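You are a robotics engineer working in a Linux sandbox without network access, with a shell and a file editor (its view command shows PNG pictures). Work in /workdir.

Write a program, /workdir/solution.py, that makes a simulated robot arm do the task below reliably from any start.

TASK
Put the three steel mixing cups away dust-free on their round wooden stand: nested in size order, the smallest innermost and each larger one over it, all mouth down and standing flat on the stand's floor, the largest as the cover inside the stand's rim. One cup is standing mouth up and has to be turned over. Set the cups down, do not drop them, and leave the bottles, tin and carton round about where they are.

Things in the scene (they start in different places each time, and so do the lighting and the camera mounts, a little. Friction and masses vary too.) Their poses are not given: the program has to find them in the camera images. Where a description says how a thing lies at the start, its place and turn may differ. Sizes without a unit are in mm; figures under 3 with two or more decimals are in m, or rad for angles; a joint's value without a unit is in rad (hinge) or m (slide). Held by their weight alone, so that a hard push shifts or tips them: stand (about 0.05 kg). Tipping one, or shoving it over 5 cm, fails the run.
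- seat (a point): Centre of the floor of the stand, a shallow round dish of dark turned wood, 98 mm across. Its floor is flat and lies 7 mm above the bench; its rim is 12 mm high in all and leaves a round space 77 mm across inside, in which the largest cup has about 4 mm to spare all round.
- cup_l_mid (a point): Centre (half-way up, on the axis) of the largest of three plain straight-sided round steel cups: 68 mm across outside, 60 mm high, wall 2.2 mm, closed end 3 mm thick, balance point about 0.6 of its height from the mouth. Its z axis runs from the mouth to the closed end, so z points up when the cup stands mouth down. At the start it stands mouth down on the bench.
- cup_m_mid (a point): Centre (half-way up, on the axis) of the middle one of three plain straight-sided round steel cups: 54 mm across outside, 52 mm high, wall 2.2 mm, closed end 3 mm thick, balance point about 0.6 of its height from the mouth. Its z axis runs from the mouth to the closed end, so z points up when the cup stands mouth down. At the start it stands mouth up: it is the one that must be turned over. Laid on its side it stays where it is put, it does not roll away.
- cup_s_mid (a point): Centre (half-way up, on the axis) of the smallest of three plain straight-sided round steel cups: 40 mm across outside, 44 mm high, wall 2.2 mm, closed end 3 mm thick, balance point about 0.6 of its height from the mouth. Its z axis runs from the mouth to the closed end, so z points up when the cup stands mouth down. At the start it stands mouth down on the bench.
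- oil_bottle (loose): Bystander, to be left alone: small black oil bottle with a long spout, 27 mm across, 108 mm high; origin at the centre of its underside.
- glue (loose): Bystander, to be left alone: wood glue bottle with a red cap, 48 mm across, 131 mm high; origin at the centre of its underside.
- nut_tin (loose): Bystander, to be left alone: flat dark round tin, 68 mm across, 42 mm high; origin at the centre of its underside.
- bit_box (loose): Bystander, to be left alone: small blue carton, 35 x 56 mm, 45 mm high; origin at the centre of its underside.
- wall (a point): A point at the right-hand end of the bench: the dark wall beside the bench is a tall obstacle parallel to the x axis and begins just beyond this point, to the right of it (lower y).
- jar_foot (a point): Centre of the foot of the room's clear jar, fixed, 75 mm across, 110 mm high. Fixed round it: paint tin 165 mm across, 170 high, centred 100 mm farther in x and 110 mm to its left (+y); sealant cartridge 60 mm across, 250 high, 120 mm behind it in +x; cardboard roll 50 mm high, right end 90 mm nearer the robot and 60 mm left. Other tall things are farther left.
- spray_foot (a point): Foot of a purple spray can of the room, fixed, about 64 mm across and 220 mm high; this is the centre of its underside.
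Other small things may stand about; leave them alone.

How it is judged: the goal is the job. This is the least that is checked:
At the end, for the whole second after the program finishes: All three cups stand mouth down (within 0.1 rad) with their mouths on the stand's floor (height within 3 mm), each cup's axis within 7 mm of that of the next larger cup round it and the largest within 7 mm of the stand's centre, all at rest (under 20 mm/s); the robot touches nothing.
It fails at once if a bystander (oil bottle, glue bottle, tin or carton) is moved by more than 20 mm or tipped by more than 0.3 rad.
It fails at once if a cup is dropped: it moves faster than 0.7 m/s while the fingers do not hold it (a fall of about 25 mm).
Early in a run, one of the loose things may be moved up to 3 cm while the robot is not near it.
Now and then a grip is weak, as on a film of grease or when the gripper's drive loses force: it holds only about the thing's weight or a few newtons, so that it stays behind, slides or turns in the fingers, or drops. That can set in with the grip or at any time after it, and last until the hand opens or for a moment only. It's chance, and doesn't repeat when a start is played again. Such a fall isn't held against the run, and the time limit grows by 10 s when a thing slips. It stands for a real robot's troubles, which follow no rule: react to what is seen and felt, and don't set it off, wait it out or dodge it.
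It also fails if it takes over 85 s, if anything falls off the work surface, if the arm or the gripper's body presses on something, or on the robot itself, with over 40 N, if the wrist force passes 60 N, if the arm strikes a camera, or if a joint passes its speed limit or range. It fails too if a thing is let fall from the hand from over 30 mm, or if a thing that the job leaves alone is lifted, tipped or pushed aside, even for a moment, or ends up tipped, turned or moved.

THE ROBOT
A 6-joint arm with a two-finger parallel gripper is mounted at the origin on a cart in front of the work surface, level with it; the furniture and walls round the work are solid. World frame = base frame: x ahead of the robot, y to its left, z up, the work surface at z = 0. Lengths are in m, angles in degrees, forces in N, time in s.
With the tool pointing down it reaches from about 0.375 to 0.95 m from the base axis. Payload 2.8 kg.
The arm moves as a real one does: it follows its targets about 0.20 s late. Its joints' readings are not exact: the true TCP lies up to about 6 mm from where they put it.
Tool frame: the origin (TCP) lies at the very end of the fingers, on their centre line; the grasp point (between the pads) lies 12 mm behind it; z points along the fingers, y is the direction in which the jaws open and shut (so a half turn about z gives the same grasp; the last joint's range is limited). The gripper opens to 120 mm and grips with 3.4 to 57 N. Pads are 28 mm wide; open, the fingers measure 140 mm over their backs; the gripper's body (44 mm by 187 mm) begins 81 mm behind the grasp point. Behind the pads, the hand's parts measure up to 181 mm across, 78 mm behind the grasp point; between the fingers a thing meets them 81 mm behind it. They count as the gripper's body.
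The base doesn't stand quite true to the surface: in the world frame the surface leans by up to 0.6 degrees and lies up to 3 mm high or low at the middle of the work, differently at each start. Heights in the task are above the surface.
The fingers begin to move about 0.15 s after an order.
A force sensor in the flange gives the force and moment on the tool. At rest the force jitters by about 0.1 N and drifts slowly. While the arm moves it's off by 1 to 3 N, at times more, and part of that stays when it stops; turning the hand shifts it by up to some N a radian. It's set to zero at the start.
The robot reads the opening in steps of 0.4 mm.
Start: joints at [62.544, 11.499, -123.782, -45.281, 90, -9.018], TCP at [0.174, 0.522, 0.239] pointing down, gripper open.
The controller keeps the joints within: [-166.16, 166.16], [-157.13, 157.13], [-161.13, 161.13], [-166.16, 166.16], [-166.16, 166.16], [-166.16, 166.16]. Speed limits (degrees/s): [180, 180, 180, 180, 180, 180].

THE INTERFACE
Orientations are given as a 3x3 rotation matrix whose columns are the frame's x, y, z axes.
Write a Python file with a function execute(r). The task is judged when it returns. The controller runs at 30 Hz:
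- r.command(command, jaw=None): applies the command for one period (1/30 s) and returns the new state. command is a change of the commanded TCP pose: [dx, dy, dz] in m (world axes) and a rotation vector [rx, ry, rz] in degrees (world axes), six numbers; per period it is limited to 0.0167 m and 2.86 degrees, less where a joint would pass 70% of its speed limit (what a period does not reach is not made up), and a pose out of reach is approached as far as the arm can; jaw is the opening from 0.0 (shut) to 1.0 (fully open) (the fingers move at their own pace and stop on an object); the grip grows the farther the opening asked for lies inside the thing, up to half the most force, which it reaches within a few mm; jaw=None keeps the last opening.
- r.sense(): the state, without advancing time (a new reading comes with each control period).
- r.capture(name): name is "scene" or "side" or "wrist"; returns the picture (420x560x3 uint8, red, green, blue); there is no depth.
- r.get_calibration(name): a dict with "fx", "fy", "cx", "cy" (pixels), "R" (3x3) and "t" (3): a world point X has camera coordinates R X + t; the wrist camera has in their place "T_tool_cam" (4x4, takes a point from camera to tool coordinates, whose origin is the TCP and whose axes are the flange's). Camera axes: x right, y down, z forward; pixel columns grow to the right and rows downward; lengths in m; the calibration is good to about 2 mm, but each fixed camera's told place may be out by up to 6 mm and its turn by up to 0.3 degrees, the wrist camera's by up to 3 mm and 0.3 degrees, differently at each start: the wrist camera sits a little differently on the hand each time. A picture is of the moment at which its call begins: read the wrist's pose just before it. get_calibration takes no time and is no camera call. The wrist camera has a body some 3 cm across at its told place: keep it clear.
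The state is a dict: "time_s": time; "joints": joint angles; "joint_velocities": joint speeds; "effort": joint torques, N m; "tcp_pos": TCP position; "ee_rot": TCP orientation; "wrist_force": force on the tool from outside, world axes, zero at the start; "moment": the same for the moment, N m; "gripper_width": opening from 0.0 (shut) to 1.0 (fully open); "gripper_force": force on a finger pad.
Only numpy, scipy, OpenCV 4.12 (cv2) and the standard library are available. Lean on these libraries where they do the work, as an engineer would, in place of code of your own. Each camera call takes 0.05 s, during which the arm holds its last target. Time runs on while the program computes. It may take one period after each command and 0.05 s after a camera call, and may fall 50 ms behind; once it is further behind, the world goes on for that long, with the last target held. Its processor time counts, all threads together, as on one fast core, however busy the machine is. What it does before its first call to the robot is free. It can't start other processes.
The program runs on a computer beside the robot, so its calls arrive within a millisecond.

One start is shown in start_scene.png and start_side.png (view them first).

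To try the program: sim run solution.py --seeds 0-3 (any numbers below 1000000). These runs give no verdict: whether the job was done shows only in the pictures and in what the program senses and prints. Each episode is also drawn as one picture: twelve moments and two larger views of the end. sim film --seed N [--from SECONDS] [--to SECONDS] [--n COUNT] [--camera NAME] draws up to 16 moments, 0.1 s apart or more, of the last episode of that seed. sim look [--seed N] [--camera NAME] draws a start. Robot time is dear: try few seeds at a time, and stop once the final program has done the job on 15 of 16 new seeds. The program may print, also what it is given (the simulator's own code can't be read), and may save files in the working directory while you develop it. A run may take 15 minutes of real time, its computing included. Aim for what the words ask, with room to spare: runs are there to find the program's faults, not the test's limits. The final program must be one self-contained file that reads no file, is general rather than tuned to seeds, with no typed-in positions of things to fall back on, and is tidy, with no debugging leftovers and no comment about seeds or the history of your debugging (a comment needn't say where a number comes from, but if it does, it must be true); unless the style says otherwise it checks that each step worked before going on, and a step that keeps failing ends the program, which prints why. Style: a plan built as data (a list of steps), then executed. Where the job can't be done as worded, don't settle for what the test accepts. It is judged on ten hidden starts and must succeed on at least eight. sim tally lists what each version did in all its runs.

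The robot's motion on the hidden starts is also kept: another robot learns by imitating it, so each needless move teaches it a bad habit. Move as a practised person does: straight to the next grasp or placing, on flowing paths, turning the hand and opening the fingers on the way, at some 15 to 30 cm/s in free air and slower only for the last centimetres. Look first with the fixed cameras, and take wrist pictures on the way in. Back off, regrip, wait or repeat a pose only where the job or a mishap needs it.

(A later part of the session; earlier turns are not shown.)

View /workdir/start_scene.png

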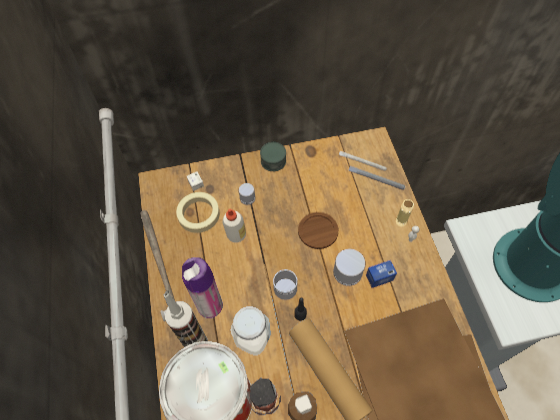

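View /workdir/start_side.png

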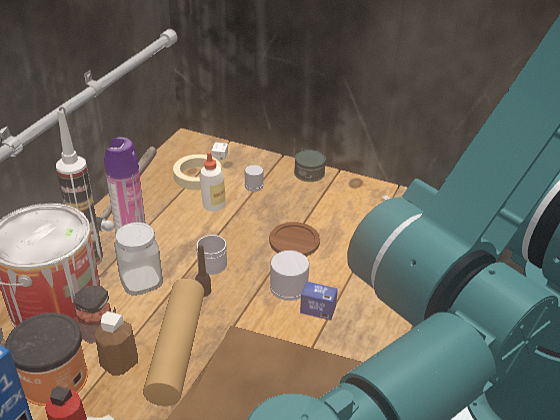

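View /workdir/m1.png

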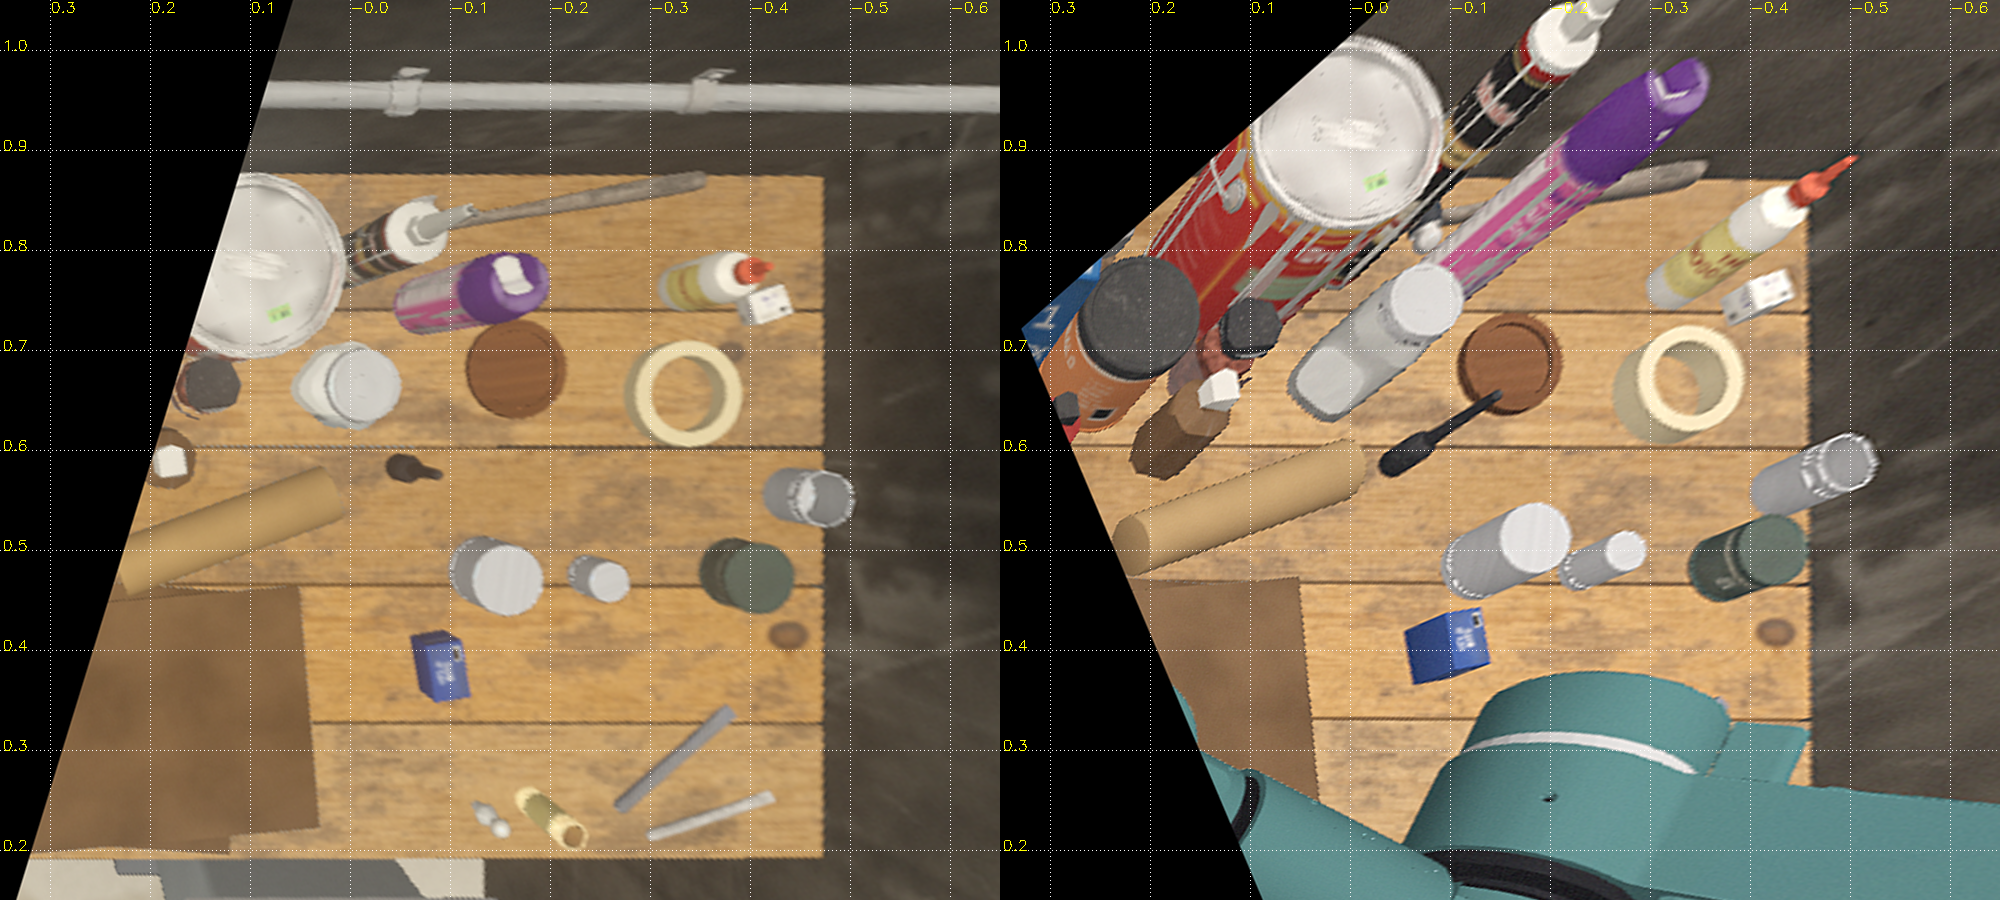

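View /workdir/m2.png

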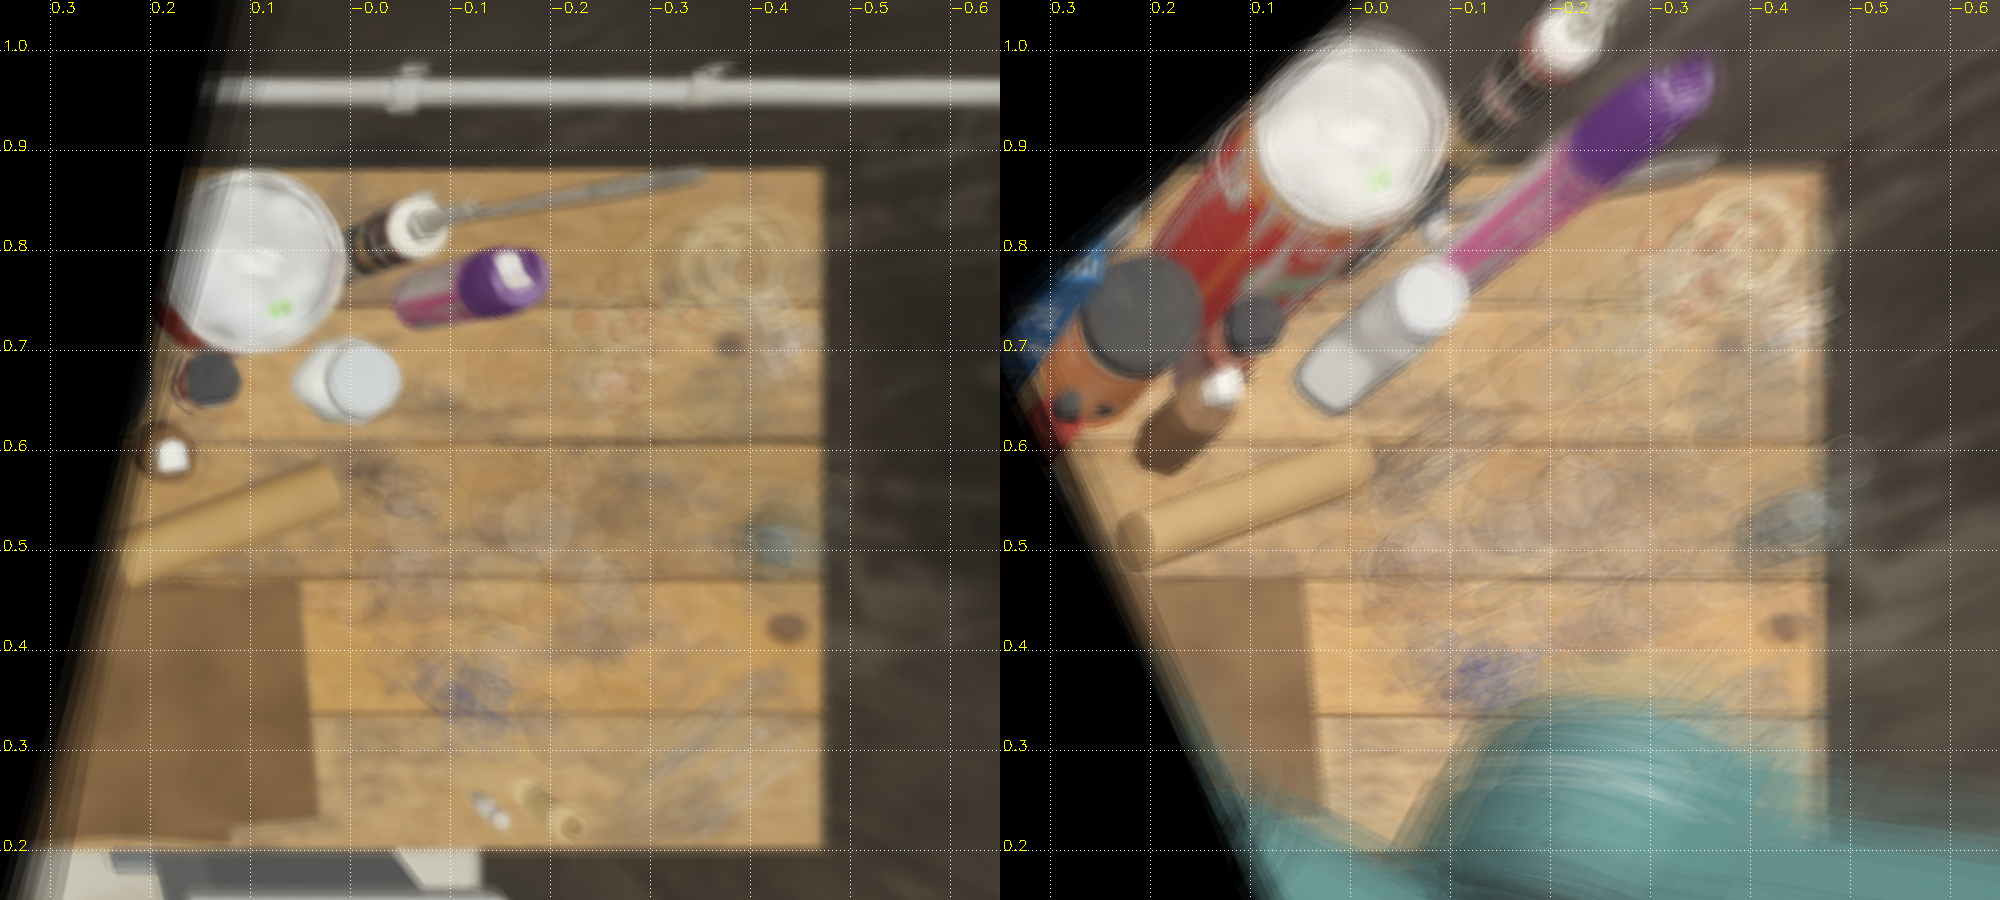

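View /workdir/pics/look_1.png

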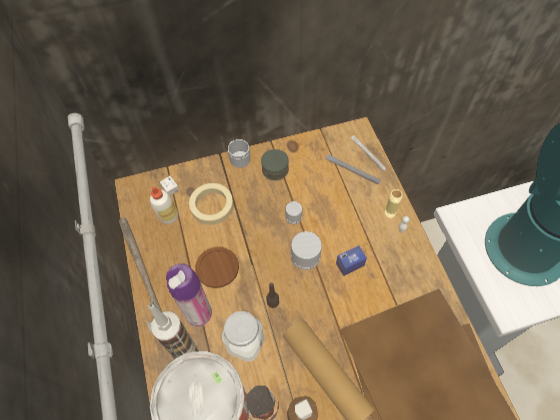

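```bash
cd /workdir; cat > probe2.py <<'E'
import numpy as np, cv2, pickle, os, time
from scipy.spatial.transform import Rotation as Ro
def execute(r):
    s=r.sense(); log=[]; pics=[]
    P=[s['tcp_pos'].copy(),s['ee_rot'].copy()]
    def shot():
        d={'s':r.sense()}
        for n in ('wrist','scene','side'):
            d[n]=r.capture(n); d[n+'_cal']=r.get_calibration(n)
        pics.append(d)
    def pose(yaw,tilt):
        return Ro.from_euler('z',yaw,degrees=True).as_matrix()@np.diag([1,-1,-1.])@Ro.from_euler('y',tilt,degrees=True).as_matrix()
    def go(p,R,T,jaw=None,hold=0.8):
        p=np.array(p);p0,R0=P[0].copy(),P[1].copy()
        w=Ro.from_matrix(R@R0.T).as_rotvec(degrees=True); n=int(T*30); a0=0
        for i in range(1,n+1+int(hold*30)):
            u=min(i/n,1); a=u*u*(3-2*u)
            s=r.command(np.r_[(p-p0)*(a-a0),w*(a-a0)],jaw); a0=a
            log.append((p0+(p-p0)*a,Ro.from_rotvec(w*a,degrees=True).as_matrix()@R0,s))
        P[:]=p,R
        shot()
    go(P[0],P[1],.1)
    go([.36,.33,.36],pose(42,0),1.5)
    go([.48,.1,.36],pose(10,0),1.5)
    go([.5,-.15,.3],pose(0,0),1.5)
    go([.5,-.15,.17],pose(0,0),1,jaw=.6)
    go([.5,-.15,.2],pose(-90,0),2,jaw=0)
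    go([.5,-.15,.2],pose(-90,45),1.5,jaw=.45)
    go([.5,-.15,.2],pose(-90,-45),2,jaw=1)
    go([.55,-.15,.2],pose(0,0),2)
    go([.55,-.15,.2],pose(0,45),1.5)
    go([.5,-.15,.25],pose(0,-40),2)
    pickle.dump((log,pics),open('data/k.pkl','wb'))
E
sim run probe2.py --seeds 1; ls pics; cat > v3.py <<'E'
import pickle,cv2,numpy as np
log,D=pickle.load(open('data/k.pkl','rb'))
def mont(ims,c):
    ims=ims+[ims[0]*0]*(-len(ims)%c)
    return np.vstack([np.hstack(ims[i:i+c]) for i in range(0,len(ims),c)])
for i,n in enumerate(('wrist','scene','side')): cv2.imwrite('m%d.png'%(i+1),mont([d[n][...,::-1] for d in D],4))
for d in D: print(np.round(d['s']['joints'],1),d['s']['tcp_pos'].round(4),d['s']['wrist_force'].round(2),d['s']['gripper_width'])
E
python3 v3.py
```

View /workdir/m1.png

View /workdir/m2.png

View /workdir/m3.png

```text
seed 1: ran (28.41 s, 0.06 s of it while the program computed)
  peaks (forces smoothed over 0.04 s; joint_speed as a share of its limit): {'wrist_N': 1.83, 'joint_speed': 0.68}
seed 1 drawn, picture: /workdir/pics/film_17_1.png
1 run
film_17_1.png
look_1.png
[  62.5   11.8 -124.2  -45.    90.    -9. ] [0.1717 0.5175 0.2321] [-0.04  0.79  0.44] 0.9997834776815455
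[  32.6   -8.1 -120.7  -23.5   90.    -9.4] [0.3623 0.3345 0.3666] [-1.87 -0.14  0.45] 0.9997834776815455
[   2.2   -8.  -120.6  -23.5   90.    -7.8] [0.4823 0.1046 0.3667] [-3.66  0.27  0.87] 0.9997834776815455
[ -25.8    0.7 -123.1  -34.8   90.3  -25.8] [ 0.5024 -0.1455  0.3068] [-3.21  0.64  0.92] 0.9997834776815455
[ -25.8   17.1 -132.1  -60.1   90.3  -25.8] [ 0.5025 -0.1456  0.1769] [-3.    0.03  0.94] 0.6011159227181878
[ -25.2   12.6 -130.   -52.9   89.1   64.8] [ 0.5023 -0.1454  0.2066] [-4.55  4.64  0.21] 0.003114590273151232
[  -6.8   27.  -136.1  -79.9   44.5   80.4] [ 0.5025 -0.1456  0.2068] [-3.99  5.61 -1.81] 0.44850099933377746
[ -40.2   19.  -111.7   -8.6  121.9   40.3] [ 0.5022 -0.1454  0.2066] [-4.73  2.76  1.17] 0.9997834776815455
[ -23.5   17.7 -123.1  -51.7   90.2  -23.5] [ 0.5524 -0.1455  0.2068] [-3.61  0.24  0.78] 0.9997834776815455
[ -33.1   49.  -142.  -141.9  113.   -24.4] [ 0.5524 -0.1456  0.2069] [-3.89  1.05 -1.72] 0.9997834776815455
[-19.9  23.6 -90.4  13.3  77.5 -15.7] [ 0.5023 -0.1454  0.2566] [-1.45  0.33  1.32] 0.9997834776815455
```

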